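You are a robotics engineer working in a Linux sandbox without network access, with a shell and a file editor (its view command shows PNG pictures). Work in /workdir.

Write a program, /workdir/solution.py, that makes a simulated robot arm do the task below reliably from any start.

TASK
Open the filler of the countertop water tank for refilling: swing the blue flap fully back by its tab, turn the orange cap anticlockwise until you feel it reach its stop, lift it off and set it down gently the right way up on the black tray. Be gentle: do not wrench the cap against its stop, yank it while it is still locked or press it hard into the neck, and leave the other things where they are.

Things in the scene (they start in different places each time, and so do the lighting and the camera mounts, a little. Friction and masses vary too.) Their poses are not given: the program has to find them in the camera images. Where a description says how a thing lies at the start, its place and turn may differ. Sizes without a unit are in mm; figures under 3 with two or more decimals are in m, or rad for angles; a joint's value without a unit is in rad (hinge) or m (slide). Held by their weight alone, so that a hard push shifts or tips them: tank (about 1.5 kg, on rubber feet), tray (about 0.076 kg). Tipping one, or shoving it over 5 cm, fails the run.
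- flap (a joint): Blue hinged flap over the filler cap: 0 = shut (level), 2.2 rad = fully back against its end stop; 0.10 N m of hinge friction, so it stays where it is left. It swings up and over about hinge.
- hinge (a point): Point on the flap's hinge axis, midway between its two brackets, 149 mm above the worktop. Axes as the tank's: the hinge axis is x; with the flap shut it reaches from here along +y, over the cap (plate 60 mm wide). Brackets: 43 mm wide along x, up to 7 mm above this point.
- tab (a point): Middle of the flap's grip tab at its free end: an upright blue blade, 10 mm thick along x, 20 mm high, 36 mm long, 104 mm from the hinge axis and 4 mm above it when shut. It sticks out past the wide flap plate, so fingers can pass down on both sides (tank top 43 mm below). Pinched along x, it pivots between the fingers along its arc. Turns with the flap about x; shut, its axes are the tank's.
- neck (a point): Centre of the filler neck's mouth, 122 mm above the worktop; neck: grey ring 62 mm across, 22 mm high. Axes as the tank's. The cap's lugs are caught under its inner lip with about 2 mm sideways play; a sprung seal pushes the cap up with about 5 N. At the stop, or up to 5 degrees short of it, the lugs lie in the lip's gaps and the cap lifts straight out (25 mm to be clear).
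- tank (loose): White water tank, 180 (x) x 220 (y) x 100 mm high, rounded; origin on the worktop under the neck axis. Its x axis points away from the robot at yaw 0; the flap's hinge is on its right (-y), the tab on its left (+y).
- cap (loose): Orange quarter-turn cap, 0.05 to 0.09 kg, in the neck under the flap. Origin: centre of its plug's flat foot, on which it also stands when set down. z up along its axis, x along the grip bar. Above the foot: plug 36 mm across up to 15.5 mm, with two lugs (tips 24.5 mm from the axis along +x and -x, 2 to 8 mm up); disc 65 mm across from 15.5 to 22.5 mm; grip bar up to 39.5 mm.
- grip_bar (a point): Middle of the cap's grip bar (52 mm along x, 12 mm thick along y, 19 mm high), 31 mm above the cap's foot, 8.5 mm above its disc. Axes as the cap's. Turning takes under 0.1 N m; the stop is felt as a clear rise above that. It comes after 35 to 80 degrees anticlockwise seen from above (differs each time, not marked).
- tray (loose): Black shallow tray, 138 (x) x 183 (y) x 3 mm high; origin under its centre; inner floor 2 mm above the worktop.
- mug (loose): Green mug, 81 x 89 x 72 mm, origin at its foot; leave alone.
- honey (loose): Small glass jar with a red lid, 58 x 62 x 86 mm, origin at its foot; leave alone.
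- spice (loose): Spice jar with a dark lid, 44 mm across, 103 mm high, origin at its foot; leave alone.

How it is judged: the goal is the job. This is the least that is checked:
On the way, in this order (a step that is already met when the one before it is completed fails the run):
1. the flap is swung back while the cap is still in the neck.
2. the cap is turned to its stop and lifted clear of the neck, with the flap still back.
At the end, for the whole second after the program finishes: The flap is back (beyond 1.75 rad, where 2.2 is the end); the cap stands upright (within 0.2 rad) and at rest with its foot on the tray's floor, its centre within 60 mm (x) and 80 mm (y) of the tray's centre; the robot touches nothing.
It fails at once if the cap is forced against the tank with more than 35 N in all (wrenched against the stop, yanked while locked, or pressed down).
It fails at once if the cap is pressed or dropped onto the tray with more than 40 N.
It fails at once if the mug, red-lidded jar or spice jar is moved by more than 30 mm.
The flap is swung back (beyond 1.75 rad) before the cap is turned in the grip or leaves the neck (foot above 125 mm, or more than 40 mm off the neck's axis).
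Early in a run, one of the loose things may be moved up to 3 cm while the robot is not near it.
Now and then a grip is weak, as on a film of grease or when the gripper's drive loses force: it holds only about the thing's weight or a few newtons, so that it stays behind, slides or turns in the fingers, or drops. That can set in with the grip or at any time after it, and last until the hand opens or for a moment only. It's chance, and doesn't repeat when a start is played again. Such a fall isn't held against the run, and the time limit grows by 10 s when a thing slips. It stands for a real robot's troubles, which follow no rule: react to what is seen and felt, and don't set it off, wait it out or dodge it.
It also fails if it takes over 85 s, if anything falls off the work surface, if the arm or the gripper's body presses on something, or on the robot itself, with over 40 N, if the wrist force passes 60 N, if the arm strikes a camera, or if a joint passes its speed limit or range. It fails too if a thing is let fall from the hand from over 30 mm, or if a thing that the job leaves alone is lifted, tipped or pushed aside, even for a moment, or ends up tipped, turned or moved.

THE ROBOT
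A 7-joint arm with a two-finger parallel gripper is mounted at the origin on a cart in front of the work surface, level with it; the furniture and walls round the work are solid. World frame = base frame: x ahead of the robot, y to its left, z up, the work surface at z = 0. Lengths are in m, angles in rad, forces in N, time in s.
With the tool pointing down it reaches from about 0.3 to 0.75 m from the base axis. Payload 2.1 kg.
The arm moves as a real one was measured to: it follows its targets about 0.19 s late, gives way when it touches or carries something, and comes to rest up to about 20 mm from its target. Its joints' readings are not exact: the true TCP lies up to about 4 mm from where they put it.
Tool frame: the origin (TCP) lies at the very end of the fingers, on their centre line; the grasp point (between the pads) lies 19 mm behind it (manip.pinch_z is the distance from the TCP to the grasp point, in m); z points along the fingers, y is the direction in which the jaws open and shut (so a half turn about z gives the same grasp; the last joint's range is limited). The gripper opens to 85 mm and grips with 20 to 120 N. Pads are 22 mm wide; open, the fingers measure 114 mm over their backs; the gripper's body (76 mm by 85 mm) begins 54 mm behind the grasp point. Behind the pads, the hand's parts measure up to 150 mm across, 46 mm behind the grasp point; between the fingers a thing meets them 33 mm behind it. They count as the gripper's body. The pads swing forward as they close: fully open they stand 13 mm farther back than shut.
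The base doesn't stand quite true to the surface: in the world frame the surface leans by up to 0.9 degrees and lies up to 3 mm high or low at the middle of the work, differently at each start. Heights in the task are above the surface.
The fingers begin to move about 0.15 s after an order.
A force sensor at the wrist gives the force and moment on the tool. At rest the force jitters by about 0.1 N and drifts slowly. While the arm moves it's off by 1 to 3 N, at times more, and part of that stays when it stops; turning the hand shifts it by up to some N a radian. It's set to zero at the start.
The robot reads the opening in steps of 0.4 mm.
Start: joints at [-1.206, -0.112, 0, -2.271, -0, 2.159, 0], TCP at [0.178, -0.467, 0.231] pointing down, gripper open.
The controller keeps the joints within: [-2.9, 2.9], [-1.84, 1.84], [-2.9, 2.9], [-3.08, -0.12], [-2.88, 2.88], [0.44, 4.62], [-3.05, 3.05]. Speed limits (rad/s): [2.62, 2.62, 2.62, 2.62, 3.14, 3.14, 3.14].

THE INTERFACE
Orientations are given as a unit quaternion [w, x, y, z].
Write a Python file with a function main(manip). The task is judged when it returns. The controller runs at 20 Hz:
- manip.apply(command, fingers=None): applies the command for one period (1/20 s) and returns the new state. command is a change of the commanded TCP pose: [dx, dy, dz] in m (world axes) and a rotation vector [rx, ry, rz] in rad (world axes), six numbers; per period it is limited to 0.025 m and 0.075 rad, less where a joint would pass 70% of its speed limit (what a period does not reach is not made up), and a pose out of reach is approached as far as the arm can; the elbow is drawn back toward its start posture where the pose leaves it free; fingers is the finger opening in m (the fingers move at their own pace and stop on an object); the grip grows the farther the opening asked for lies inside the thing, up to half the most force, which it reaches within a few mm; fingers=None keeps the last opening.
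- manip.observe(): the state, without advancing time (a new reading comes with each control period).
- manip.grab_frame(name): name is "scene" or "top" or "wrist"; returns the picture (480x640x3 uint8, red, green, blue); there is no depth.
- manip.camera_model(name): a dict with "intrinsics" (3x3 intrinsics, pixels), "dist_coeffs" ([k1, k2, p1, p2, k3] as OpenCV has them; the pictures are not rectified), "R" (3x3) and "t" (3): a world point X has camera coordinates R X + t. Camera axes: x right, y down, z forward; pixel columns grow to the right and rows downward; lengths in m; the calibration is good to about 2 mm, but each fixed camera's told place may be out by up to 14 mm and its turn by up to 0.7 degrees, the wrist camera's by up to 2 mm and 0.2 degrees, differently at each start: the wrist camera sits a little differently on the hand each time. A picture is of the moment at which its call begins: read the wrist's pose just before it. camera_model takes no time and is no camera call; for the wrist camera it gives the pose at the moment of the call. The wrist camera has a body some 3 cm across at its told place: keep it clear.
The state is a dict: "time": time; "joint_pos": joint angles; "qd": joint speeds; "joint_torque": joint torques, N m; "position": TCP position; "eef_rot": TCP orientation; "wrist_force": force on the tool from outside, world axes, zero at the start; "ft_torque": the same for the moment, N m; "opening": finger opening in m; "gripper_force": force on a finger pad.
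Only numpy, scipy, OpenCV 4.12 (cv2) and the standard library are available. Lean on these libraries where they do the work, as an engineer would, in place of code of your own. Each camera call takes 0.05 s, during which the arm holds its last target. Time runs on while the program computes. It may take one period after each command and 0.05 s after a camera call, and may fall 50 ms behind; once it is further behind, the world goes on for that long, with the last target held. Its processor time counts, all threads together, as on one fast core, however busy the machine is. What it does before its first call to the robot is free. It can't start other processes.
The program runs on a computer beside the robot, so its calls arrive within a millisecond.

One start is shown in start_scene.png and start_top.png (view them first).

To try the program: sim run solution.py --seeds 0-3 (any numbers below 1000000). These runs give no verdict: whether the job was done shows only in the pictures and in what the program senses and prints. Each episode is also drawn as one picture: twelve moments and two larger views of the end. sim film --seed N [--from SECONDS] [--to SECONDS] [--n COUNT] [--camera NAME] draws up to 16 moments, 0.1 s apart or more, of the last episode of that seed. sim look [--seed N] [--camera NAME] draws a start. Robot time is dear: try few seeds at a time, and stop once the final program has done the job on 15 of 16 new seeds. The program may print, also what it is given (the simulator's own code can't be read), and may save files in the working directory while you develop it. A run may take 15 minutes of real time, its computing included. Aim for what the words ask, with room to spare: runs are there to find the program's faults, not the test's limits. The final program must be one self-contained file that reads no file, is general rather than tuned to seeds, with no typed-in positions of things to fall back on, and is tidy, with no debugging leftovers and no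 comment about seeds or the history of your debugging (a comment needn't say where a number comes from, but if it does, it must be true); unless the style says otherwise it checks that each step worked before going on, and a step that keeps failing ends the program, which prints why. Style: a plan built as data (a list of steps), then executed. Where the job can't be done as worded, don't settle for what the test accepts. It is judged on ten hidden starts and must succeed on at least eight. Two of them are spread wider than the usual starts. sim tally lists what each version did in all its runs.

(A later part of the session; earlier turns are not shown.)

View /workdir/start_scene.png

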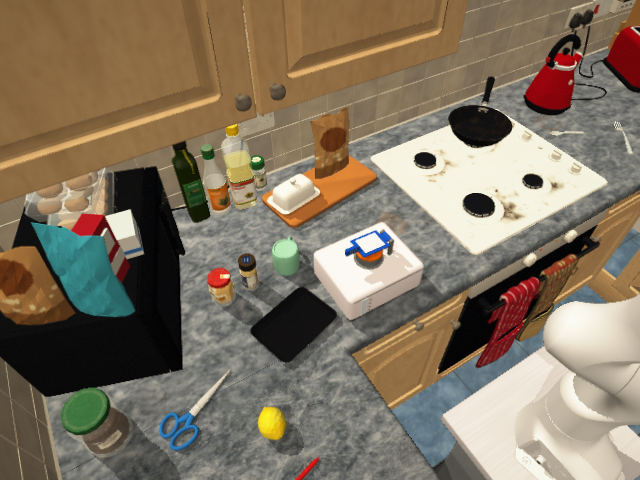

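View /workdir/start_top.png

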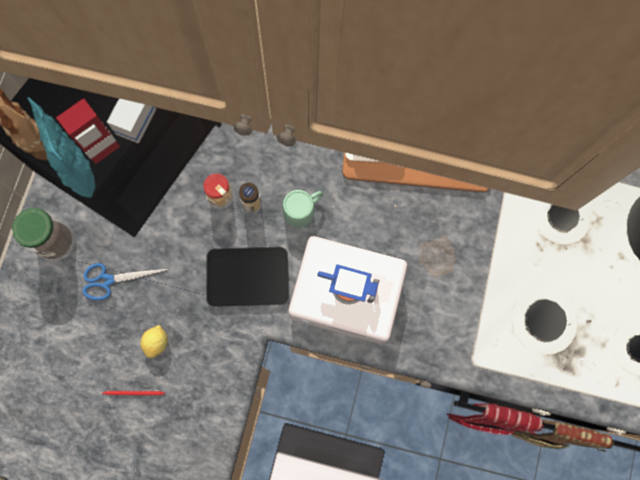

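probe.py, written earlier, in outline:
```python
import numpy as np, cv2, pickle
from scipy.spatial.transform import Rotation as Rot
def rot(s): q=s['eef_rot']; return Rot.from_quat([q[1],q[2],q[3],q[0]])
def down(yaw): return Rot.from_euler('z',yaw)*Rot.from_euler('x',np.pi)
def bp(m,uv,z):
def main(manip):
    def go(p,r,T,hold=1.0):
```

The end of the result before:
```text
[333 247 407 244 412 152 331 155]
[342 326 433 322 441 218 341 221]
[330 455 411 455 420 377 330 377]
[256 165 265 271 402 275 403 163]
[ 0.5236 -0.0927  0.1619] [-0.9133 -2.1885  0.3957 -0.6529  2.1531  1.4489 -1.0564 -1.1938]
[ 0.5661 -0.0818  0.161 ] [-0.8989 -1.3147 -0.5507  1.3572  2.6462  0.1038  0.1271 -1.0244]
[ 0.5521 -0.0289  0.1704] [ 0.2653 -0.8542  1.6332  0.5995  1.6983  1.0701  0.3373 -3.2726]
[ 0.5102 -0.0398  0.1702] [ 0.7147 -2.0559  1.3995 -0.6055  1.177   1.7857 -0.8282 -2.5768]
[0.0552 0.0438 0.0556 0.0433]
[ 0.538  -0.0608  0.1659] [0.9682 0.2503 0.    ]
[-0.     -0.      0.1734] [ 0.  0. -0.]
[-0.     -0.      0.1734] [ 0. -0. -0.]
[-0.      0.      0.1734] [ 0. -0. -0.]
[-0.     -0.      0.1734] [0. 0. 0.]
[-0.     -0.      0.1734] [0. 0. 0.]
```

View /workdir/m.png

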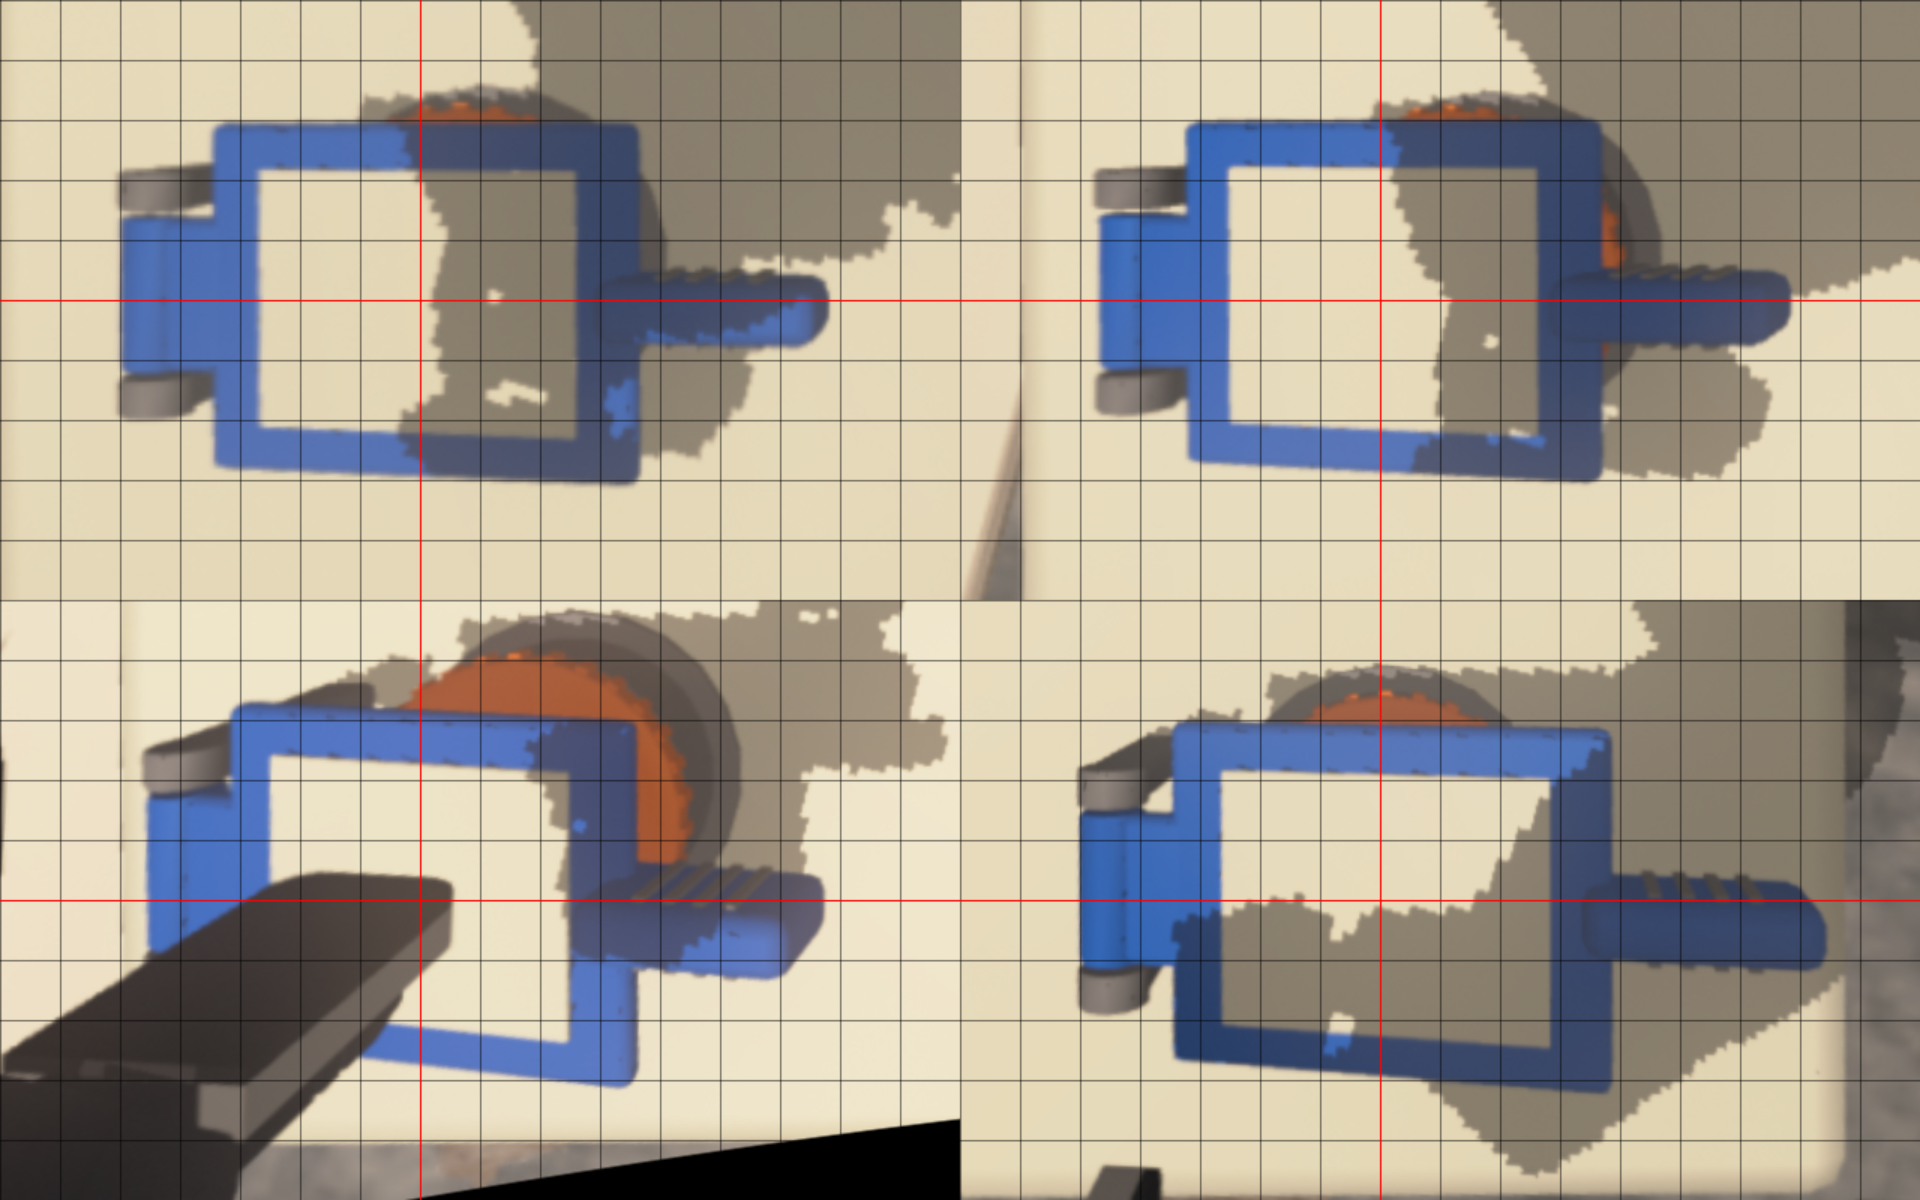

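```bash
cd /workdir; cat > an2.py <<'E'
import numpy as np, cv2, pickle, itertools,time
from scipy.spatial.transform import Rotation as Rot
from scipy.optimize import least_squares
from probe import *
np.set_printoptions(precision=4,suppress=True,linewidth=200)
log,shots=pickle.load(open('d/probe2.pkl','rb'))
def proj(m,X): return cv2.projectPoints(np.array(X,float).reshape(-1,3),cv2.Rodrigues(m['R'])[0],m['t'],m['intrinsics'],m['dist_coeffs'])[0].reshape(-1,2)
def box(x,y,z): return np.array(list(itertools.product((-x,x),y,z)))/1000
def parts(d):
    py0,py1,pz0,pz1,lx,ly0,ly1,bx,br,ty0,tx=d
    a=np.linspace(0,2*np.pi,10,endpoint=False)
    barrel=np.array([[s*bx,br*np.cos(t),br*np.sin(t)] for s in(-1,1) for t in a])/1000
    tab=np.vstack([box(tx,(ty0+2,120),(-4,12)),box(tx-2,(ty0,122),(-4,12)),box(tx-2,(ty0+2,120),(-6,14))])
    return [box(30,(py0,py1),(pz0,pz1)),barrel,box(bx,(0,py0+3),(pz0,pz1)),tab],box(lx,(ly0,ly1),(pz1,))
def sd(pts,uv):
    h=cv2.convexHull(uv.astype(np.float32),returnPoints=False)[:,0]; p=uv[h]; e=np.roll(p,-1,0)-p
    n=np.c_[e[:,1],-e[:,0]]/np.linalg.norm(e,axis=1)[:,None]
    return (pts@n.T-(p*n).sum(1)).max(1)
def res(x,d,m,pts):
    R=Rot.from_euler('xz',[x[4],x[3]]).as_matrix(); P,L=parts(d)
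    D=[sd(pts,proj(m,p@R.T+x[:3])) for p in P]; l=sd(pts,proj(m,L@R.T+x[:3]))
    return np.minimum(np.maximum(D[0],-l),np.min(D[1:],0))
x0=np.array([.549,-.104,.156,.25,.16]); d0=np.array([11,82,-2,2,22,18,74,13,5,76,5.])
V=[]
for m,im,s in shots:
    f=im.astype(float); ch=(f[...,2]-f[...,0])/(f[...,2]+f[...,0]+10)
    b=((ch>.09)&(f[...,2]>55)).astype(np.uint8)
    cs,h=cv2.findContours(b,cv2.RETR_LIST,cv2.CHAIN_APPROX_NONE); pts=np.vstack(cs).reshape(-1,2)
    dark=cv2.dilate((im.max(2)<75).astype(np.uint8),np.ones((7,7)))
    pts=pts[dark[pts[:,1],pts[:,0]]==0].astype(float)
    pts=pts[np.abs(res(x0,d0,m,pts))<12][::2]; V.append((m,pts))
r=least_squares(lambda z:np.concatenate([res(z[:5],z[5:],m,p)+.5 for m,p in V]+[(z[5:]-d0)*.5]),np.r_[x0,d0],loss='cauchy',x_scale=np.r_[[.001]*3,.01,.01,[1]*11],diff_step=1e-4)
print(r.x,np.median(np.abs(r.fun))); d=r.x[5:]
out=[]
for (m,p),sh in zip(V,shots):
    t=time.time();q=least_squares(lambda z:res(z,d,m,p)+.5,x0,loss='cauchy',x_scale=np.r_[[.001]*3,.01,.01]); x=q.x
    R=Rot.from_euler('xz',[x[4],x[3]]); print(x,R.apply([0,.104,.004])+x[:3],np.median(np.abs(q.fun)),time.time()-t)
    im=sh[1].copy(); P,L=parts(d)
    for k in P+[L]: cv2.polylines(im,[cv2.convexHull((proj(m,R.apply(k)+x[:3])*16).astype(np.int32))],True,(255,0,0),1,cv2.LINE_AA,4)
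    out.append(im)
cv2.imwrite('m.png',np.vstack([np.hstack(out[:3]),np.hstack(out[3:])])[:,:,::-1])
E
python3 an2.py
```

View /workdir/m.png

```text
[ 0.5512 -0.1121  0.1562  0.2572  0.1691 16.8978 91.4189 -2.3623 -0.6033 22.1551 25.4594 81.4094 13.246   0.523  90.7344  4.4199] 1.1584091743776241
[ 0.5488 -0.1057  0.1667  0.2252 -0.0776] [ 0.5255 -0.0043  0.1626] 1.3464089758924729 0.4450972080230713
[ 0.5484 -0.1056  0.166   0.2306 -0.0457] [ 0.5246 -0.0042  0.1652] 1.2287881981042688 0.47667384147644043
[ 0.5483 -0.1046  0.1605  0.2509  0.0765] [ 0.5226 -0.0045  0.1725] 1.0119012051374625 0.270383358001709
[ 0.547  -0.1068  0.1648  0.2031  0.0108] [ 0.526 -0.005  0.17 ] 1.4642464591430553 0.22896051406860352
[ 0.5484 -0.1039  0.164   0.2538  0.0203] [ 0.5223 -0.0033  0.1701] 1.1069455404925606 0.38733839988708496
[ 0.5494 -0.1032  0.1627  0.2417  0.0635] [ 0.5246 -0.0026  0.1733] 1.7768152800321388 0.44411706924438477
```

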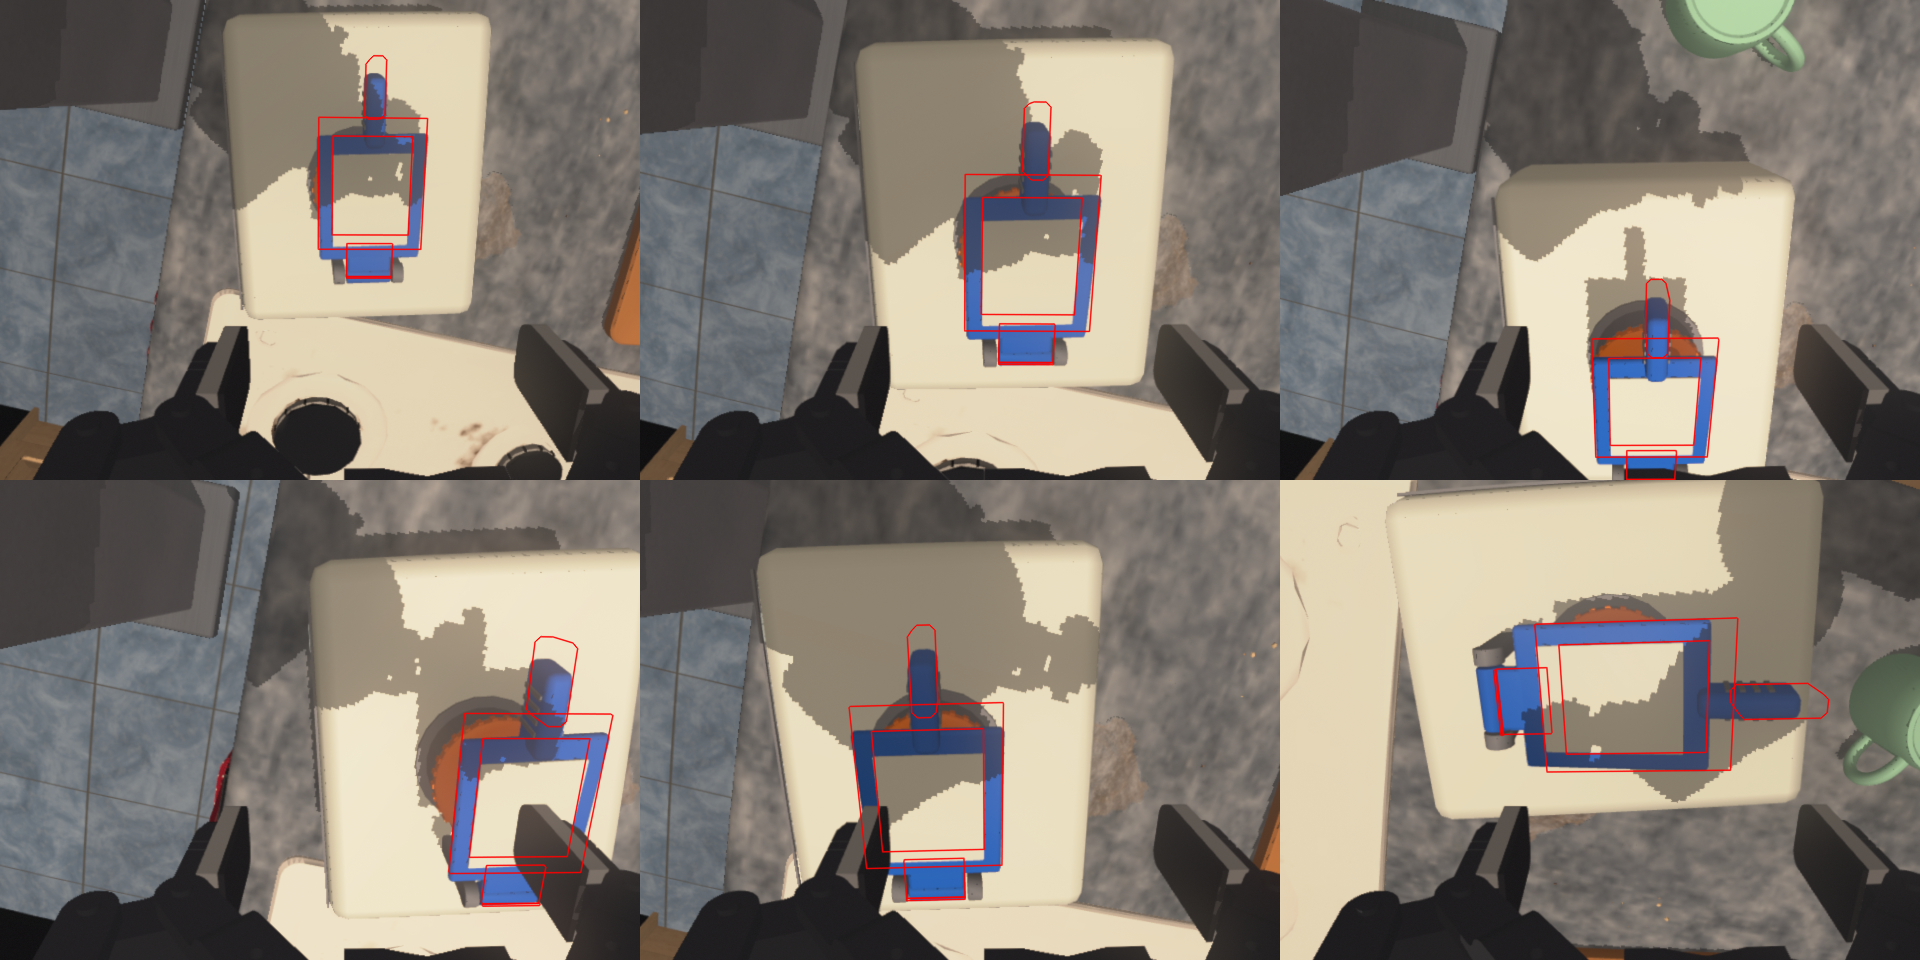

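```bash
cd /workdir; sed -i 's/ty0,tx=d/ty0,tx,ty1,tz0,tz1=d/; s/tab=np.vstack.*/tab=np.vstack([box(tx,(ty0+2,ty1-2),(tz0+2,tz1-2)),box(tx-2,(ty0,ty1),(tz0+2,tz1-2)),box(tx-2,(ty0+2,ty1-2),(tz0,tz1))])/; s/13,5,76,5\.\]/13,5,76,5.,113,-6,14]/; s/\[1\]\*11/[1]*14/; s/,diff_step=1e-4//' an2.py; python3 an2.py
```

View /workdir/m.png

```text
[  0.5499  -0.1073   0.1545   0.2564   0.1724  12.2091  86.7647  -0.082    1.7878  22.1384  20.7859  76.8726  13.0478   5.3297  85.956    4.4507 117.0133  -6.986   15.7712] 1.1609067511425337
[ 0.5509 -0.1089  0.1532  0.251   0.1341] [ 0.5254 -0.0095  0.1711] 0.4909293090846063 0.22912836074829102
[ 0.5503 -0.1083  0.153   0.2547  0.1542] [ 0.5245 -0.0095  0.1729] 0.5978700481476551 0.19506025314331055
[ 0.5493 -0.1088  0.1544  0.2497  0.1386] [ 0.524  -0.0096  0.1727] 0.6015959085494273 0.2359318733215332
[ 0.5509 -0.1095  0.1527  0.2525  0.1518] [ 0.5253 -0.0105  0.1724] 0.7998848884056144 0.48720335960388184
[ 0.5497 -0.1076  0.1536  0.2569  0.147 ] [ 0.5237 -0.0087  0.1728] 0.7083154780089416 0.29093194007873535
[ 0.551  -0.1068  0.1556  0.2513  0.1199] [ 0.5255 -0.0073  0.172 ] 0.4316373715726627 0.2962327003479004
```

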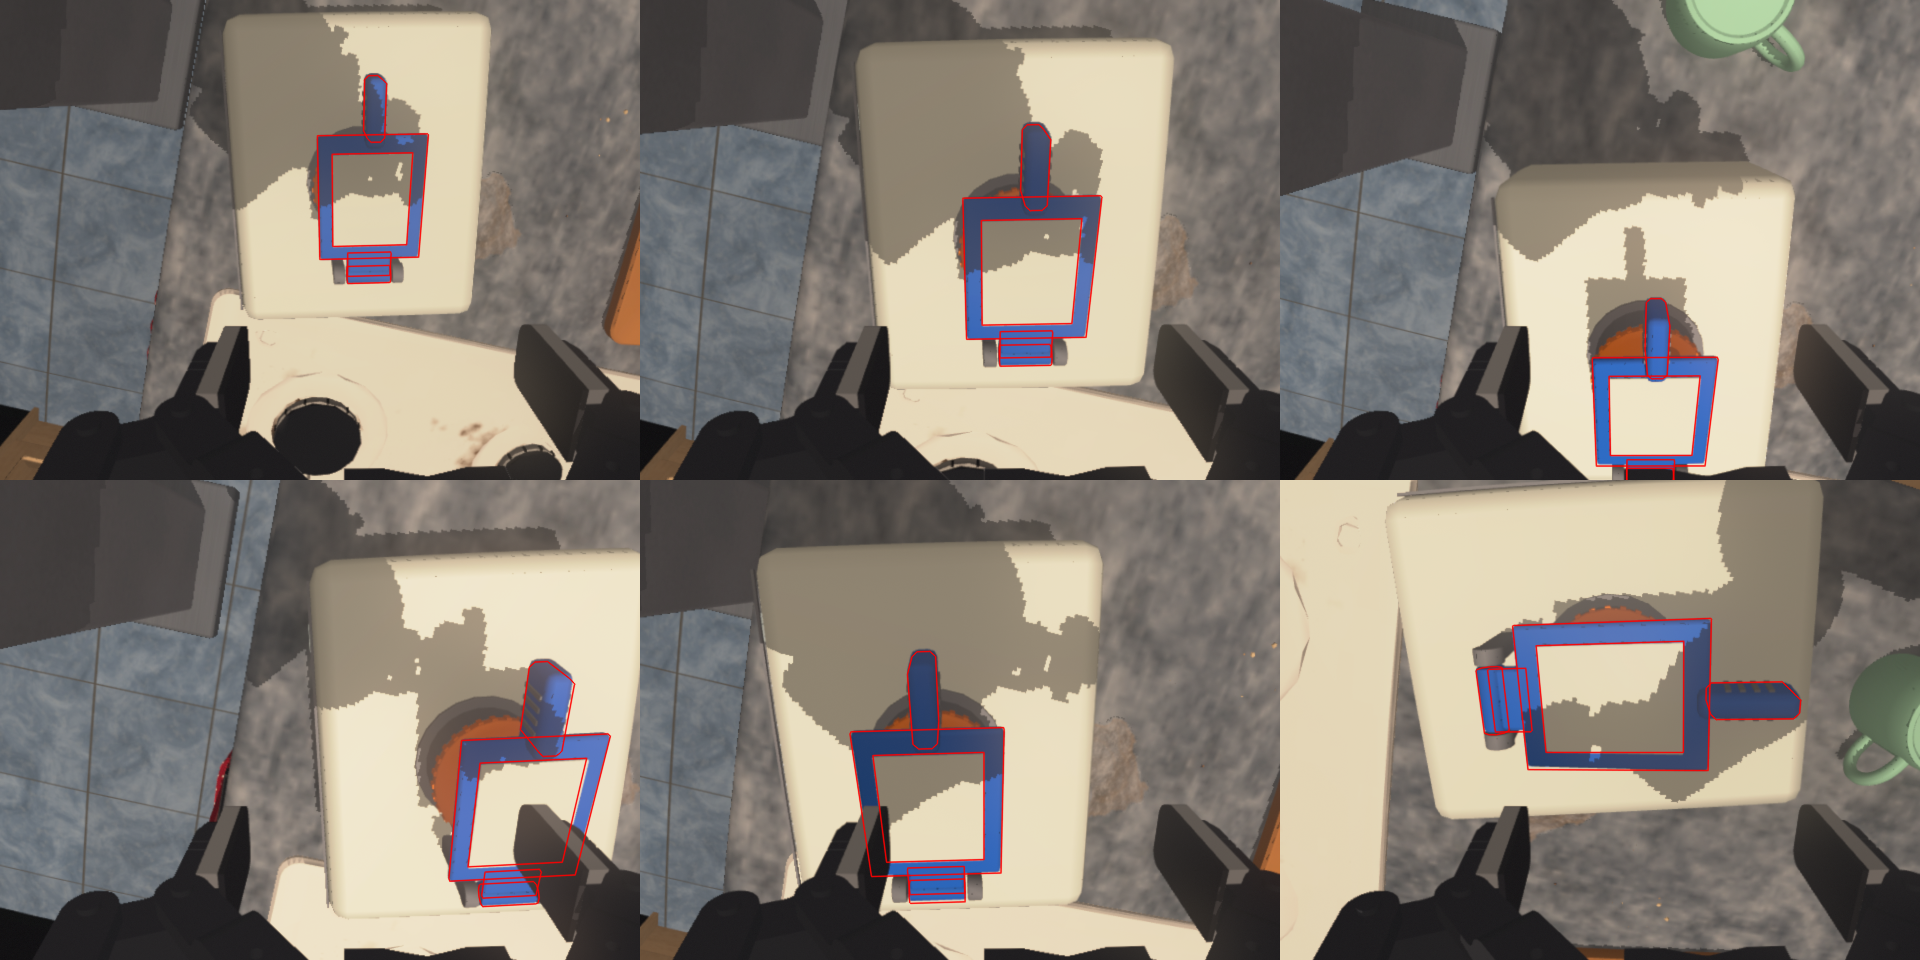

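```bash
cd /workdir; cat > solution.py <<'E'
"""Open the water tank's filler: swing the flap back, unlock the cap, set it on the tray."""
import itertools
from collections import deque
from dataclasses import dataclass

import cv2
import numpy as np
from scipy.optimize import least_squares
from scipy.spatial.transform import Rotation

cv2.setNumThreads(1)

DT = 0.05
UP = np.array([0.0, 0.0, 1.0])

HINGE_HEIGHT = 0.149
FLAP_END = 2.2
TAB_GRIP = np.array([0.0, 0.106, 0.004])
TAB_THICKNESS = 0.010


class StepFailed(Exception):
    pass


def about_z(angle):
    return Rotation.from_euler("z", angle)


def pointing_down(yaw):
    """Tool orientation with the fingers down and the tool's x axis at this heading."""
    return Rotation.from_euler("xz", [np.pi, yaw])


def wrap(angle, period=2 * np.pi):
    return (angle + period / 2) % period - period / 2


class Arm:
    LAG = 4
    GAIN = 0.14

    def __init__(self, manip):
        self.manip = manip
        self.state = manip.observe()
        self.goal, self.goal_yaw = self.position, self.yaw
        self.sent = (self.position, self.rotation)
        self.trim = np.zeros(6)
        self.past = deque([(self.goal, self.goal_yaw)] * self.LAG, maxlen=self.LAG)
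        self.wrenches = deque(maxlen=6)
        self.bias = np.zeros(6)
        self.fingers = None

    @property
    def position(self):
        return np.array(self.state["position"])

    @property
    def rotation(self):
        return Rotation.from_quat(np.roll(self.state["eef_rot"], -1))

    @property
    def yaw(self):
        x_axis = self.rotation.apply([1, 0, 0])
        return np.arctan2(x_axis[1], x_axis[0])

    @property
    def wrench(self):
        return np.mean(list(self.wrenches)[-2:], axis=0) - self.bias

    def tare(self):
        self.bias = np.mean(self.wrenches, axis=0)

    def step(self, goal=None, yaw=None, give=0.0):
        self.goal = self.goal if goal is None else np.array(goal)
        self.goal_yaw = self.goal_yaw if yaw is None else yaw
        position = self.goal + self.trim[:3]
        rotation = Rotation.from_rotvec(self.trim[3:]) * pointing_down(self.goal_yaw)
        change = np.r_[position - self.sent[0], (rotation * self.sent[1].inv()).as_rotvec()]
        self.state = self.manip.apply(change, self.fingers)
        self.sent = (position, rotation)
        self.wrenches.append(np.r_[self.state["wrist_force"], self.state["ft_torque"]])
        self.past.append((self.goal, self.goal_yaw))
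        due, due_yaw = self.past[0]
        error = np.r_[due - self.position + np.dot(give, self.wrench[:3]),
                      (pointing_down(due_yaw) * self.rotation.inv()).as_rotvec()]
        limit = np.repeat([0.005, 0.02], 3)
        self.trim += self.GAIN * np.clip(error, -limit, limit)
        self.trim = np.clip(self.trim, -5 * limit, 5 * limit)

    def wait(self, seconds, give=0.0):
        for _ in range(round(seconds / DT)):
            self.step(give=give)

    def move(self, goal, yaw=None, speed=0.25, give=0.0):
        start, start_yaw = self.goal, self.goal_yaw
        turn = 0.0 if yaw is None else yaw - start_yaw
        distance = np.linalg.norm(goal - start)
        seconds = max(np.pi / 2 * max(distance / speed, abs(turn) / 1.3), 2.5 * np.sqrt(distance), 0.2)
        for phase in np.linspace(0, np.pi, int(seconds / DT) + 2)[1:]:
            share = (1 - np.cos(phase)) / 2
            self.step(start + share * (goal - start), start_yaw + share * turn, give)

    def settle(self, tolerance=0.001, timeout=1.5):
        self.wait(0.3)
        for _ in range(round(timeout / DT)):
            if np.linalg.norm(self.position - self.goal) < tolerance and np.abs(self.state["qd"]).max() < 0.02:
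                break
            self.step()


class View:
    def __init__(self, manip, name):
        model = manip.camera_model(name)
        self.image = manip.grab_frame(name).astype(np.float32)
        self.K, self.distortion = np.array(model["intrinsics"]), np.array(model["dist_coeffs"])
        self.R, self.t = np.array(model["R"]), np.array(model["t"])
        self.origin = -self.R.T @ self.t
        self.valid = np.ones(self.image.shape[:2], np.float32)
        if name == "wrist":
            self.valid[400:] = 0
        size = self.image.shape[1::-1]
        maps = cv2.initUndistortRectifyMap(self.K, self.distortion, None, self.K, size, cv2.CV_32FC1)
        self.image = cv2.remap(self.image, *maps, cv2.INTER_LINEAR, borderMode=cv2.BORDER_REPLICATE)

    def project(self, points):
        pixels = (points @ self.R.T + self.t) @ self.K.T
        return pixels[..., :2] / pixels[..., 2:]

    def blueness(self):
        red, _, blue = cv2.split(self.image)
        return (blue - red) / (blue + red + 20)

    def plan(self, picture, corner, cells, cell, height):
        grid = np.array([[cell, 0, corner[0]], [0, cell, corner[1]], [0, 0, height]])
        homography = self.K @ (self.R @ grid + np.outer(self.t, [0, 0, 1]))
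        return cv2.warpPerspective(picture, homography, cells, flags=cv2.INTER_LINEAR | cv2.WARP_INVERSE_MAP,
                                   borderMode=cv2.BORDER_REPLICATE)


def search(view, picture, height, centre, reach, shape, extent, yaws, cell=0.002):
    corner = np.array(centre[:2]) - reach - extent
    cells = tuple(int(n) for n in np.broadcast_to(2 * (reach + extent) / cell, 2))
    plan = view.plan(picture, corner, cells, cell, height)
    ticks = np.arange(-extent, extent + cell / 2, cell)
    x, y = np.meshgrid(ticks, ticks)
    best = (-1.0, None, None)
    for yaw in yaws:
        template = shape(x * np.cos(yaw) + y * np.sin(yaw), y * np.cos(yaw) - x * np.sin(yaw))
        _, score, _, place = cv2.minMaxLoc(cv2.matchTemplate(plan, template.astype(np.float32), cv2.TM_CCOEFF_NORMED))
        if score > best[0]:
            best = (score, np.r_[corner + extent + cell * np.array(place), height], yaw)
    return best


def box(half_x, y, z):
    return np.array(list(itertools.product((-half_x, half_x), y, z))) / 1000


def outside(pixels, corners):
    hull = corners[cv2.convexHull(corners.astype(np.float32), returnPoints=False)[:, 0]]
    edges = np.roll(hull, -1, axis=0) - hull
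    normals = np.c_[edges[:, 1], -edges[:, 0]] / np.linalg.norm(edges, axis=1)[:, None]
    return (pixels @ normals.T - (hull * normals).sum(axis=1)).max(axis=1)


FLAP_PLATE = box(30, (12, 86.5), (-1, 2))
FLAP_LABEL = box(22, (20.5, 76.5), (2,))
FLAP_ROOT = np.vstack([box(13, (-5.3, 12), (-2, 2)), box(13, (-2, 2), (-5.3, 5.3)), box(13, (-4, 4), (-4, 4))])
FLAP_TAB = np.vstack([box(4.7, (83, 115), (-4, 12)), box(3, (81, 117), (-4, 12)), box(3, (83, 115), (-6, 14))])


@dataclass
class Flap:
    hinge: np.ndarray
    yaw: float
    angle: float

    def place(self, points):
        return Rotation.from_euler("xz", [self.angle, self.yaw]).apply(points) + self.hinge

    def on_tank(self, x, y, z):
        return about_z(self.yaw).apply([x, y, z]) + self.hinge

    def outside(self, view, pixels):
        plate, label, root, tab = (outside(pixels, view.project(self.place(part)))
                                   for part in (FLAP_PLATE, FLAP_LABEL, FLAP_ROOT, FLAP_TAB))
        return np.min([np.maximum(plate, -label), root, tab], axis=0)


def flap_from_above(x, y):
    y = y + 0.05
    plate = (abs(x) < 0.030) & (y > 0.012) & (y < 0.086)
    label = (abs(x) < 0.022) & (y > 0.020) & (y < 0.076)
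    return plate & ~label | (abs(x) < 0.013) & (abs(y - 0.004) < 0.009) | (abs(x) < 0.006) & (abs(y - 0.1) < 0.017)


def spot_flap(view, centre, reach, yaws):
    score, place, yaw = search(view, np.clip(view.blueness(), 0, 0.3), HINGE_HEIGHT + 0.008, centre, reach,
                               flap_from_above, 0.072, yaws)
    print("spot", score, place, yaw)
    if score < 0.4:
        raise StepFailed(f"no flap in the picture (match {score:.2f})")
    return Flap(place - about_z(yaw).apply([0, 0.05, 0.008]), yaw, 0.1)


def fit_flap(view, guess):
    blueness = view.blueness()
    mask = (blueness > 0.1).astype(np.uint8)
    contours, _ = cv2.findContours(mask, cv2.RETR_LIST, cv2.CHAIN_APPROX_NONE)
    pixels = np.vstack([c for c in contours if len(c) > 100]).reshape(-1, 2)
    pixels = pixels[np.abs(guess.outside(view, pixels)) < 18]
    pixels = pixels[::max(1, len(pixels) // 300)]
    start = np.r_[guess.hinge, guess.yaw, guess.angle]
    spread = np.array([0.01, 0.01, 0.003, 0.1, 0.2])

    def residuals(x):
        return np.r_[Flap(x[:3], *x[3:]).outside(view, pixels) + 0.5, (x - start) / spread]

    x = start
    for scale in (4.0, 1.0):
        fit = least_squares(residuals, x, loss="cauchy", f_scale=scale, x_scale=spread, ftol=1e-3, max_nfev=15)
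        x = fit.x
    print("fit", x, np.median(np.abs(fit.fun)))
    return Flap(x[:3], *x[3:])


def main(manip):
    arm = Arm(manip)
    flap = spot_flap(View(manip, "top"), (0.52, 0.05), np.array([0.22, 0.42]), np.arange(-1.0, 1.01, 0.1))
    yaw = flap.yaw - np.pi / 2
    arm.move(flap.on_tank(0, 0.02, 0.12), yaw, speed=0.35)
    arm.settle(0.01)
    view = View(manip, "wrist")
    flap = fit_flap(view, spot_flap(view, flap.place([0, 0.05, 0]), 0.07, flap.yaw + np.arange(-0.2, 0.21, 0.05)))
    yaw = flap.yaw - np.pi / 2
    arm.move(flap.on_tank(0, 0.04, 0.07), yaw)
    arm.settle(0.003)
    flap = fit_flap(View(manip, "wrist"), flap)
    yaw = flap.yaw - np.pi / 2
    arm.fingers = 0.04
    arm.move(flap.place(TAB_GRIP) + 0.025 * UP, yaw)
    arm.settle(0.003)
    View(manip, "wrist")
    arm.move(flap.place(TAB_GRIP) - 0.010 * UP, speed=0.06)
    arm.settle()
    View(manip, "wrist")
    arm.tare()
    arm.fingers = 0.0085
    arm.wait(1.0, give=0.001)
    View(manip, "wrist")
    while flap.angle < 2.35:
        flap.angle += DT * (0.6 if flap.angle < 1.95 else 0.2)
        tangent = flap.place([0, 0, 1]) - flap.hinge
        arm.step(flap.place(TAB_GRIP) - 0.010 * UP, give=0.001 * (np.eye(3) - np.outer(tangent, tangent)))
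        d = about_z(-flap.yaw).apply(arm.position + 0.01 * UP - flap.hinge)
        f = Rotation.from_euler("xz", [flap.angle, flap.yaw]).inv().apply(arm.wrench[:3])
        print("%.2f a %.3f r %.4f x %.4f" % (flap.angle, np.arctan2(d[2], d[1]) - 0.038, np.hypot(*d[1:]), d[0]), f.round(1), arm.wrench[3:].round(2), arm.state["opening"], round(arm.state["gripper_force"], 1))
        if flap.angle > 2.0 and f[2] < -6 or np.linalg.norm(f) > 12:
            break
    arm.fingers = 0.04
    arm.wait(0.7, give=0.001)
    arm.move(arm.goal + 0.04 * UP)
    arm.fingers = 0.085
    arm.settle(0.003)
    View(manip, "wrist")
    arm.move(flap.on_tank(0, 0.0, 0.14))
    arm.settle(0.003)
    View(manip, "wrist")
    arm.move(flap.on_tank(0, 0.06, 0.13))
    arm.settle(0.003)
    View(manip, "wrist")
    View(manip, "top")
    arm.move(flap.on_tank(0, 0.04, 0.05))
    arm.settle(0.003)
    View(manip, "wrist")
    arm.move(flap.on_tank(0.02, 0.05, 0.04), flap.yaw)
    arm.settle(0.003)
    View(manip, "wrist")
E
cat > harness.txt <<'E'

import pickle as _pk, time as _tm
_main = main
class _Spy:
    def __init__(s, m): s.m=m; s.log=[]; s.shots=[]; s.pinch_z=m.pinch_z
    def apply(s, c, fingers=None):
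        if '_fault' in globals(): fingers=_fault(s, fingers)
        r=s.m.apply(c, fingers); s.log.append((r, np.array(c), fingers)); return r
    def observe(s): return s.m.observe()
    def camera_model(s, n): return s.m.camera_model(n)
    def grab_frame(s, n):
        m=s.m.camera_model(n); st=s.m.observe(); im=s.m.grab_frame(n); s.shots.append((n,m,im,st)); return im
def main(manip):
    np.set_printoptions(precision=4, suppress=True, linewidth=200)
    s=_Spy(manip)
    try: _main(s)
    finally:
        key='%05d'%(int(s.shots[0][1]['intrinsics'][0][0]*1000)%100000)
        _pk.dump((s.log,s.shots),open(f'd/run_{key}.pkl','wb')); print('saved',key)
E
cat > go.sh <<'E'
cat solution.py harness.txt $2 > dev.py; sim run dev.py --seeds $1
E
cat > sheet.py <<'E'
import sys,pickle,cv2,numpy as np
log,shots=pickle.load(open(f'd/run_{sys.argv[1]}.pkl','rb'))
idx=[int(a) for a in sys.argv[2:]] or range(len(shots))
ims=[cv2.putText(shots[i][2][:,:,::-1].copy(),f"{i} t={shots[i][3]['time']:.1f}",(5,20),0,.7,(0,255,255),2) for i in idx]
while len(ims)%3: ims.append(ims[0]*0)
cv2.imwrite('m.png',np.vstack([np.hstack(ims[i:i+3]) for i in range(0,len(ims),3)]))
E
sh go.sh 2
```

```text
seed 2: stopped at 4.85 s: the program stopped with an error, or used up its computing time (4.85 s)
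  peaks (forces smoothed over 0.04 s; joint_speed as a share of its limit): {'wrist_N': 0.96, 'joint_speed': 0.31}
  printed:
    Traceback (most recent call last):
      File "/workdir/dev.py", line 295, in main
        try: _main(s)
             ~~~~~^^^
      File "/workdir/dev.py", line 235, in main
        flap = fit_flap(view, spot_flap(view, flap.place([0, 0.05, 0]), 0.07, flap.yaw + np.arange(-0.2, 0.21, 0.05)))
                              ~~~~~~~~~^^^^^^^^^^^^^^^^^^^^^^^^^^^^^^^^^^^^^^^^^^^^^^^^^^^^^^^^^^^^^^^^^^^^^^^^^^^^^^
      File "/workdir/dev.py", line 203, in spot_flap
        raise StepFailed(f"no flap in the picture (match {score:.2f})")
    program.StepFailed: no flap in the picture (match 0.19)
    spot 1.0 [0.482 0.146 0.157] -0.1000000000000002
    spot 0.18725578486919403 [0.414  0.0838 0.157 ] -2.7755575615628914e-16
    saved 28247
seed 2 drawn, picture: /workdir/pics/film_3_2.png
1 run
```

```bash
cd /workdir; python3 - <<'E'
s=open('solution.py').read()
s=s.replace('''        _, score, _, place = cv2.minMaxLoc(cv2.matchTemplate(plan, template.astype(np.float32), cv2.TM_CCOEFF_NORMED))
''','''        template = (template - template.mean()) / (template.var() * template.size)
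        _, score, _, place = cv2.minMaxLoc(cv2.matchTemplate(plan, template.astype(np.float32), cv2.TM_CCORR))
''').replace("np.clip(view.blueness(), 0, 0.3)","np.clip(view.blueness() / 0.25, 0, 1)")
open('solution.py','w').write(s)
s=open('harness.txt').read()
s=s.replace("['intrinsics'][0][0]*1000","['t'][0]*1e7")
open('harness.txt','w').write(s)
E
cat > off.py <<'E'
import pickle,numpy as np,cv2
from solution import *
np.set_printoptions(precision=4,suppress=True,linewidth=200)
class M:
    def __init__(s,sh): s.sh=sh
    def camera_model(s,n): return s.sh[1]
    def grab_frame(s,n): return s.sh[2]
def V(sh): return View(M(sh),sh[0])
def load(k): return pickle.load(open(f'd/run_{k}.pkl','rb'))
E
python3 -c "
from off import *
import time
l,s=load(28247)
for i in range(1,7):
  t=time.time()
  v=V((s[0][0],s[0][1],cv2.imread(f'pics/look_{i}.png')[:,:,::-1])); f=spot_flap(v,(0.52, 0.05), np.array([0.22, 0.42]), np.arange(-1.0, 1.01, 0.1)); print(v.project(f.place([0,.05,0])),time.time()-t)
" && sh go.sh 2
```

```text
spot 0.8175097703933716 [ 0.596 -0.054  0.157] 0.3999999999999997
[427.1561 257.302 ] 0.11449217796325684
spot 0.8121693134307861 [ 0.528 -0.016  0.157] -0.30000000000000016
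[404.8363 286.5408] 0.10155129432678223
spot 0.812435507774353 [0.528 0.068 0.157] -2.220446049250313e-16
[364.3712 280.2351] 0.0984184741973877
spot 0.816975474357605 [0.546 0.1   0.157] -0.20000000000000018
[350.274  269.4253] 0.09339594841003418
spot 0.8027896881103516 [ 0.536 -0.052  0.157] -0.20000000000000018
[422.7391 285.4286] 0.09062790870666504
spot 0.8287163972854614 [ 0.482 -0.036  0.157] -0.20000000000000018
[411.7588 310.0641] 0.09383320808410645
seed 2: ran (27.55 s)
  peaks (forces smoothed over 0.04 s; joint_speed as a share of its limit): {'wrist_N': 11.0, 'joint_speed': 0.42}
  printed:
    spot 0.8121693134307861 [ 0.528 -0.016  0.157] -0.30000000000000016
    spot 0.8434668779373169 [ 0.5219 -0.0202  0.157 ] -0.2500000000000002
    fit [ 0.5083 -0.0679  0.1483 -0.2612  0.2055] 0.3845343796468228
    fit [ 0.5076 -0.0673  0.1479 -0.2608  0.2166] 0.5162592145857445
    0.25 a 0.201 r 0.1057 x -0.0025 [-2.2  0.1 -1.7] [0.19 0.06 0.04] 0.00945 35.9
    0.28 a 0.202 r 0.1057 x -0.0025 [-2.4  0.1 -1.7] [0.21 0.08 0.04] 0.00945 35.9
    0.31 a 0.204 r 0.1057 x -0.0024 [-2.8  0.  -2. ] [0.28 0.15 0.04] 0.00945 35.8
    0.34 a 0.209 r 0.1057 x -0.0021 [-2.9 -0.5 -3.5] [0.42 0.18 0.05] 0.009072 35.5
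    0.37 a 0.216 r 0.1057 x -0.0018 [-2.6 -1.1 -4.6] [0.59 0.19 0.05] 0.009072 35.4
    0.40 a 0.225 r 0.1057 x -0.0014 [-2.9 -1.5 -5.1] [0.68 0.27 0.05] 0.009072 35.3
    0.43 a 0.236 r 0.1056 x -0.0012 [-2.8 -1.7 -5.9] [0.83 0.28 0.08] 0.009072 35.2
    0.46 a 0.250 r 0.1054 x -0.0012 [-2.6 -1.6 -6.7] [0.99 0.23 0.11] 0.009072 35.2
    0.49 a 0.269 r 0.1052 x -0.0013 [-2.7 -2.  -6.7] [1.02 0.18 0.12] 0.009072 35.2
    0.52 a 0.296 r 0.1049 x -0.0014 [-2.5 -2.  -6.3] [1.03 0.14 0.12] 0.009072 35.2
    0.55 a 0.328 r 0.1046 x -0.0015 [-2.3 -2.1 -6.2] [1.02 0.12 0.12] 0.009072 35.2
    0.58 a 0.365 r 0.1042 x -0.0017 [-2.2 -2.6 -6.4] [1.02 0.09 0.13] 0.009072 35.2
    0.61 a 0.407 r 0.1038 x -0.0018 [-2.1 -2.7 -6.3] [1.   0.05 0.12] 0.009072 35.2
    0.64 a 0.450 r 0.1034 x -0.0020 [-1.9 -3.3 -6. ] [0.92 0.02 0.12] 0.009072 35.2
    0.67 a 0.494 r 0.1030 x -0.0020 [-1.4 -3.2 -6. ] [ 0.88 -0.05  0.13] 0.009072 35.1
    0.70 a 0.538 r 0.1027 x -0.0020 [-1.2 -3.  -6.1] [ 0.86 -0.13  0.12] 0.009072 35.1
    0.73 a 0.581 r 0.1023 x -0.0020 [-1.1 -3.7 -5.9] [ 0.85 -0.19  0.11] 0.009072 35.1
    0.76 a 0.622 r 0.1020 x -0.0020 [-0.5 -3.7 -5.8] [ 0.86 -0.25  0.11] 0.009072 35.1
    0.79 a 0.663 r 0.1018 x -0.0019 [ 0.3 -3.8 -6. ] [ 0.87 -0.33  0.11] 0.009072 35.5
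    0.82 a 0.701 r 0.1016 x -0.0019 [ 0.6 -4.2 -6.4] [ 0.95 -0.4   0.11] 0.009072 36.8
    0.85 a 0.736 r 0.1014 x -0.0019 [ 0.3 -4.7 -6.6] [ 1.03 -0.46  0.1 ] 0.009072 37.6
    0.88 a 0.769 r 0.1014 x -0.0018 [-0.  -5.1 -6.8] [ 1.05 -0.48  0.1 ] 0.009072 37.3
    0.91 a 0.801 r 0.1013 x -0.0017 [ 0.1 -5.2 -6.8] [ 0.91 -0.44  0.09] 0.009072 35.6
    0.94 a 0.834 r 0.1011 x -0.0017 [-0.1 -5.6 -6.3] [ 0.79 -0.37  0.09] 0.009072 35.2
    0.97 a 0.868 r 0.1009 x -0.0016 [-0.4 -6.3 -5.9] [ 0.85 -0.36  0.1 ] 0.009072 35.2
    1.00 a 0.902 r 0.1008 x -0.0015 [-0.5 -6.4 -5.9] [ 0.88 -0.36  0.11] 0.009072 35.2
    1.03 a 0.934 r 0.1007 x -0.0014 [-0.8 -6.3 -5.7] [ 0.87 -0.38  0.12] 0.009072 35.2
    1.06 a 0.966 r 0.1006 x -0.0012 [-1.1 -6.8 -5.7] [ 0.89 -0.39  0.11] 0.009072 35.1
    1.09 a 0.997 r 0.1005 x -0.0010 [-1.2 -6.7 -5.8] [ 0.94 -0.4   0.1 ] 0.009072 35.1
    1.12 a 1.027 r 0.1005 x -0.0008 [-1.  -6.4 -5.6] [ 0.92 -0.4   0.1 ] 0.009072 35.1
    1.15 a 1.056 r 0.1005 x -0.0006 [-0.8 -6.4 -5.5] [ 0.96 -0.41  0.1 ] 0.009072 35.0
    1.18 a 1.084 r 0.1004 x -0.0005 [-0.5 -6.5 -5.3] [ 1.01 -0.41  0.09] 0.009072 35.0
    1.21 a 1.111 r 0.1004 x -0.0004 [-0.8 -6.9 -5.3] [ 1.07 -0.42  0.09] 0.009072 34.9
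    1.24 a 1.139 r 0.1004 x -0.0004 [-1.  -7.6 -5.5] [ 1.1  -0.44  0.08] 0.009072 34.9
    1.27 a 1.166 r 0.1004 x -0.0003 [-0.8 -7.7 -5.4] [ 1.07 -0.44  0.08] 0.009072 34.9
    1.30 a 1.194 r 0.1004 x -0.0002 [-1.  -7.7 -4.9] [ 1.09 -0.43  0.07] 0.009072 34.8
    1.33 a 1.223 r 0.1004 x -0.0000 [-1.2 -7.8 -4.8] [ 1.15 -0.42  0.06] 0.009072 34.8
    1.36 a 1.251 r 0.1004 x 0.0001 [-1. -8. -5.] [ 1.19 -0.43  0.06] 0.009072 34.7
    1.39 a 1.280 r 0.1004 x 0.0003 [-1.3 -8.5 -5.2] [ 1.22 -0.48  0.06] 0.009072 34.6
    1.42 a 1.310 r 0.1002 x 0.0005 [-1.2 -9.  -5.2] [ 1.23 -0.53  0.08] 0.009072 34.6
    1.45 a 1.341 r 0.0999 x 0.0009 [-0.4 -9.6 -5.2] [ 1.17 -0.55  0.11] 0.009072 34.6
    1.48 a 1.372 r 0.0994 x 0.0013 [ -0.7 -10.4  -4.3] [ 1.01 -0.53  0.14] 0.009072 34.7
    1.51 a 1.405 r 0.0989 x 0.0017 [ -0.9 -10.4  -3.3] [ 0.94 -0.53  0.16] 0.009072 34.7
    1.54 a 1.441 r 0.0985 x 0.0022 [ -0.7 -10.3  -3.1] [ 1.   -0.56  0.17] 0.009072 34.7
    1.57 a 1.477 r 0.0982 x 0.0027 [ -0.6 -10.4  -2.8] [ 1.03 -0.57  0.16] 0.009072 34.7
    1.60 a 1.514 r 0.0980 x 0.0031 [ -0.2 -10.1  -2.2] [ 1.03 -0.59  0.16] 0.009072 34.7
    1.63 a 1.549 r 0.0979 x 0.0034 [ -0.3 -10.2  -2.1] [ 1.01 -0.63  0.17] 0.009072 34.8
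    1.66 a 1.583 r 0.0979 x 0.0034 [ -0.3 -10.4  -1.9] [ 0.98 -0.68  0.17] 0.009072 34.9
    1.69 a 1.615 r 0.0980 x 0.0033 [ -0.1 -10.3  -1.3] [ 0.94 -0.74  0.17] 0.009072 35.0
    1.72 a 1.644 r 0.0982 x 0.0030 [  0.2 -10.3  -1.1] [ 0.9  -0.81  0.17] 0.009072 35.1
    1.75 a 1.672 r 0.0985 x 0.0025 [  0.6 -10.1  -1.3] [ 0.9  -0.89  0.17] 0.009072 35.3
    1.78 a 1.699 r 0.0988 x 0.0019 [ 0.4 -9.9 -1.2] [ 0.93 -0.96  0.18] 0.009072 35.4
    1.81 a 1.723 r 0.0992 x 0.0013 [ 0.5 -9.5 -1.4] [ 0.95 -1.05  0.16] 0.009072 35.6
    1.84 a 1.747 r 0.0997 x 0.0007 [ 0.6 -8.5 -1.5] [ 1.   -1.08  0.09] 0.009072 35.6
    1.87 a 1.770 r 0.1005 x 0.0003 [ 0.9 -8.5 -1.5] [ 1.06 -1.13  0.04] 0.009072 35.4
    1.90 a 1.792 r 0.1013 x -0.0001 [ 1.9 -8.7 -1.4] [ 1.12 -1.21  0.04] 0.009072 35.4
    1.93 a 1.813 r 0.1022 x -0.0004 [ 1.9 -8.2 -1. ] [ 1.14 -1.26  0.03] 0.009072 35.4
    1.96 a 1.833 r 0.1031 x -0.0005 [ 1.5 -7.4 -1.2] [ 1.17 -1.25  0.01] 0.009072 35.5
    1.97 a 1.852 r 0.1041 x -0.0005 [ 1.1 -6.5 -2.3] [ 1.29 -1.16  0.  ] 0.009072 35.4
    1.98 a 1.870 r 0.1050 x -0.0004 [ 0.6 -5.7 -2.9] [ 1.49 -1.06  0.  ] 0.009072 35.4
    1.99 a 1.887 r 0.1058 x -0.0004 [ 0.7 -5.  -3. ] [ 1.58 -0.98 -0.01] 0.009072 35.4
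    2.00 a 1.901 r 0.1065 x -0.0004 [ 0.7 -4.5 -3.5] [ 1.62 -0.93 -0.01] 0.009072 35.4
    2.01 a 1.911 r 0.1070 x -0.0004 [ 0.7 -3.9 -4.2] [ 1.73 -0.88  0.  ] 0.009072 35.4
    2.02 a 1.921 r 0.1074 x -0.0003 [ 0.7 -3.2 -5. ] [ 1.83 -0.82  0.01] 0.009072 35.5
    2.03 a 1.930 r 0.1079 x -0.0003 [ 0.7 -2.6 -5.2] [ 1.87 -0.77  0.  ] 0.009072 35.6
    2.04 a 1.938 r 0.1083 x -0.0003 [ 0.3 -2.1 -5.1] [ 1.79 -0.67 -0.02] 0.009072 35.6
    2.05 a 1.947 r 0.1087 x -0.0003 [ 0.2 -1.4 -5.1] [ 1.75 -0.58 -0.03] 0.009072 35.6
    2.06 a 1.957 r 0.1092 x -0.0002 [ 0.1 -0.7 -5.6] [ 1.83 -0.51 -0.04] 0.009072 35.9
    2.07 a 1.968 r 0.1097 x -0.0002 [-0.3 -0.2 -6. ] [ 1.89 -0.48 -0.03] 0.009072 35.9
    saved 54428
seed 2 drawn, picture: /workdir/pics/film_4_2.png
1 run
```

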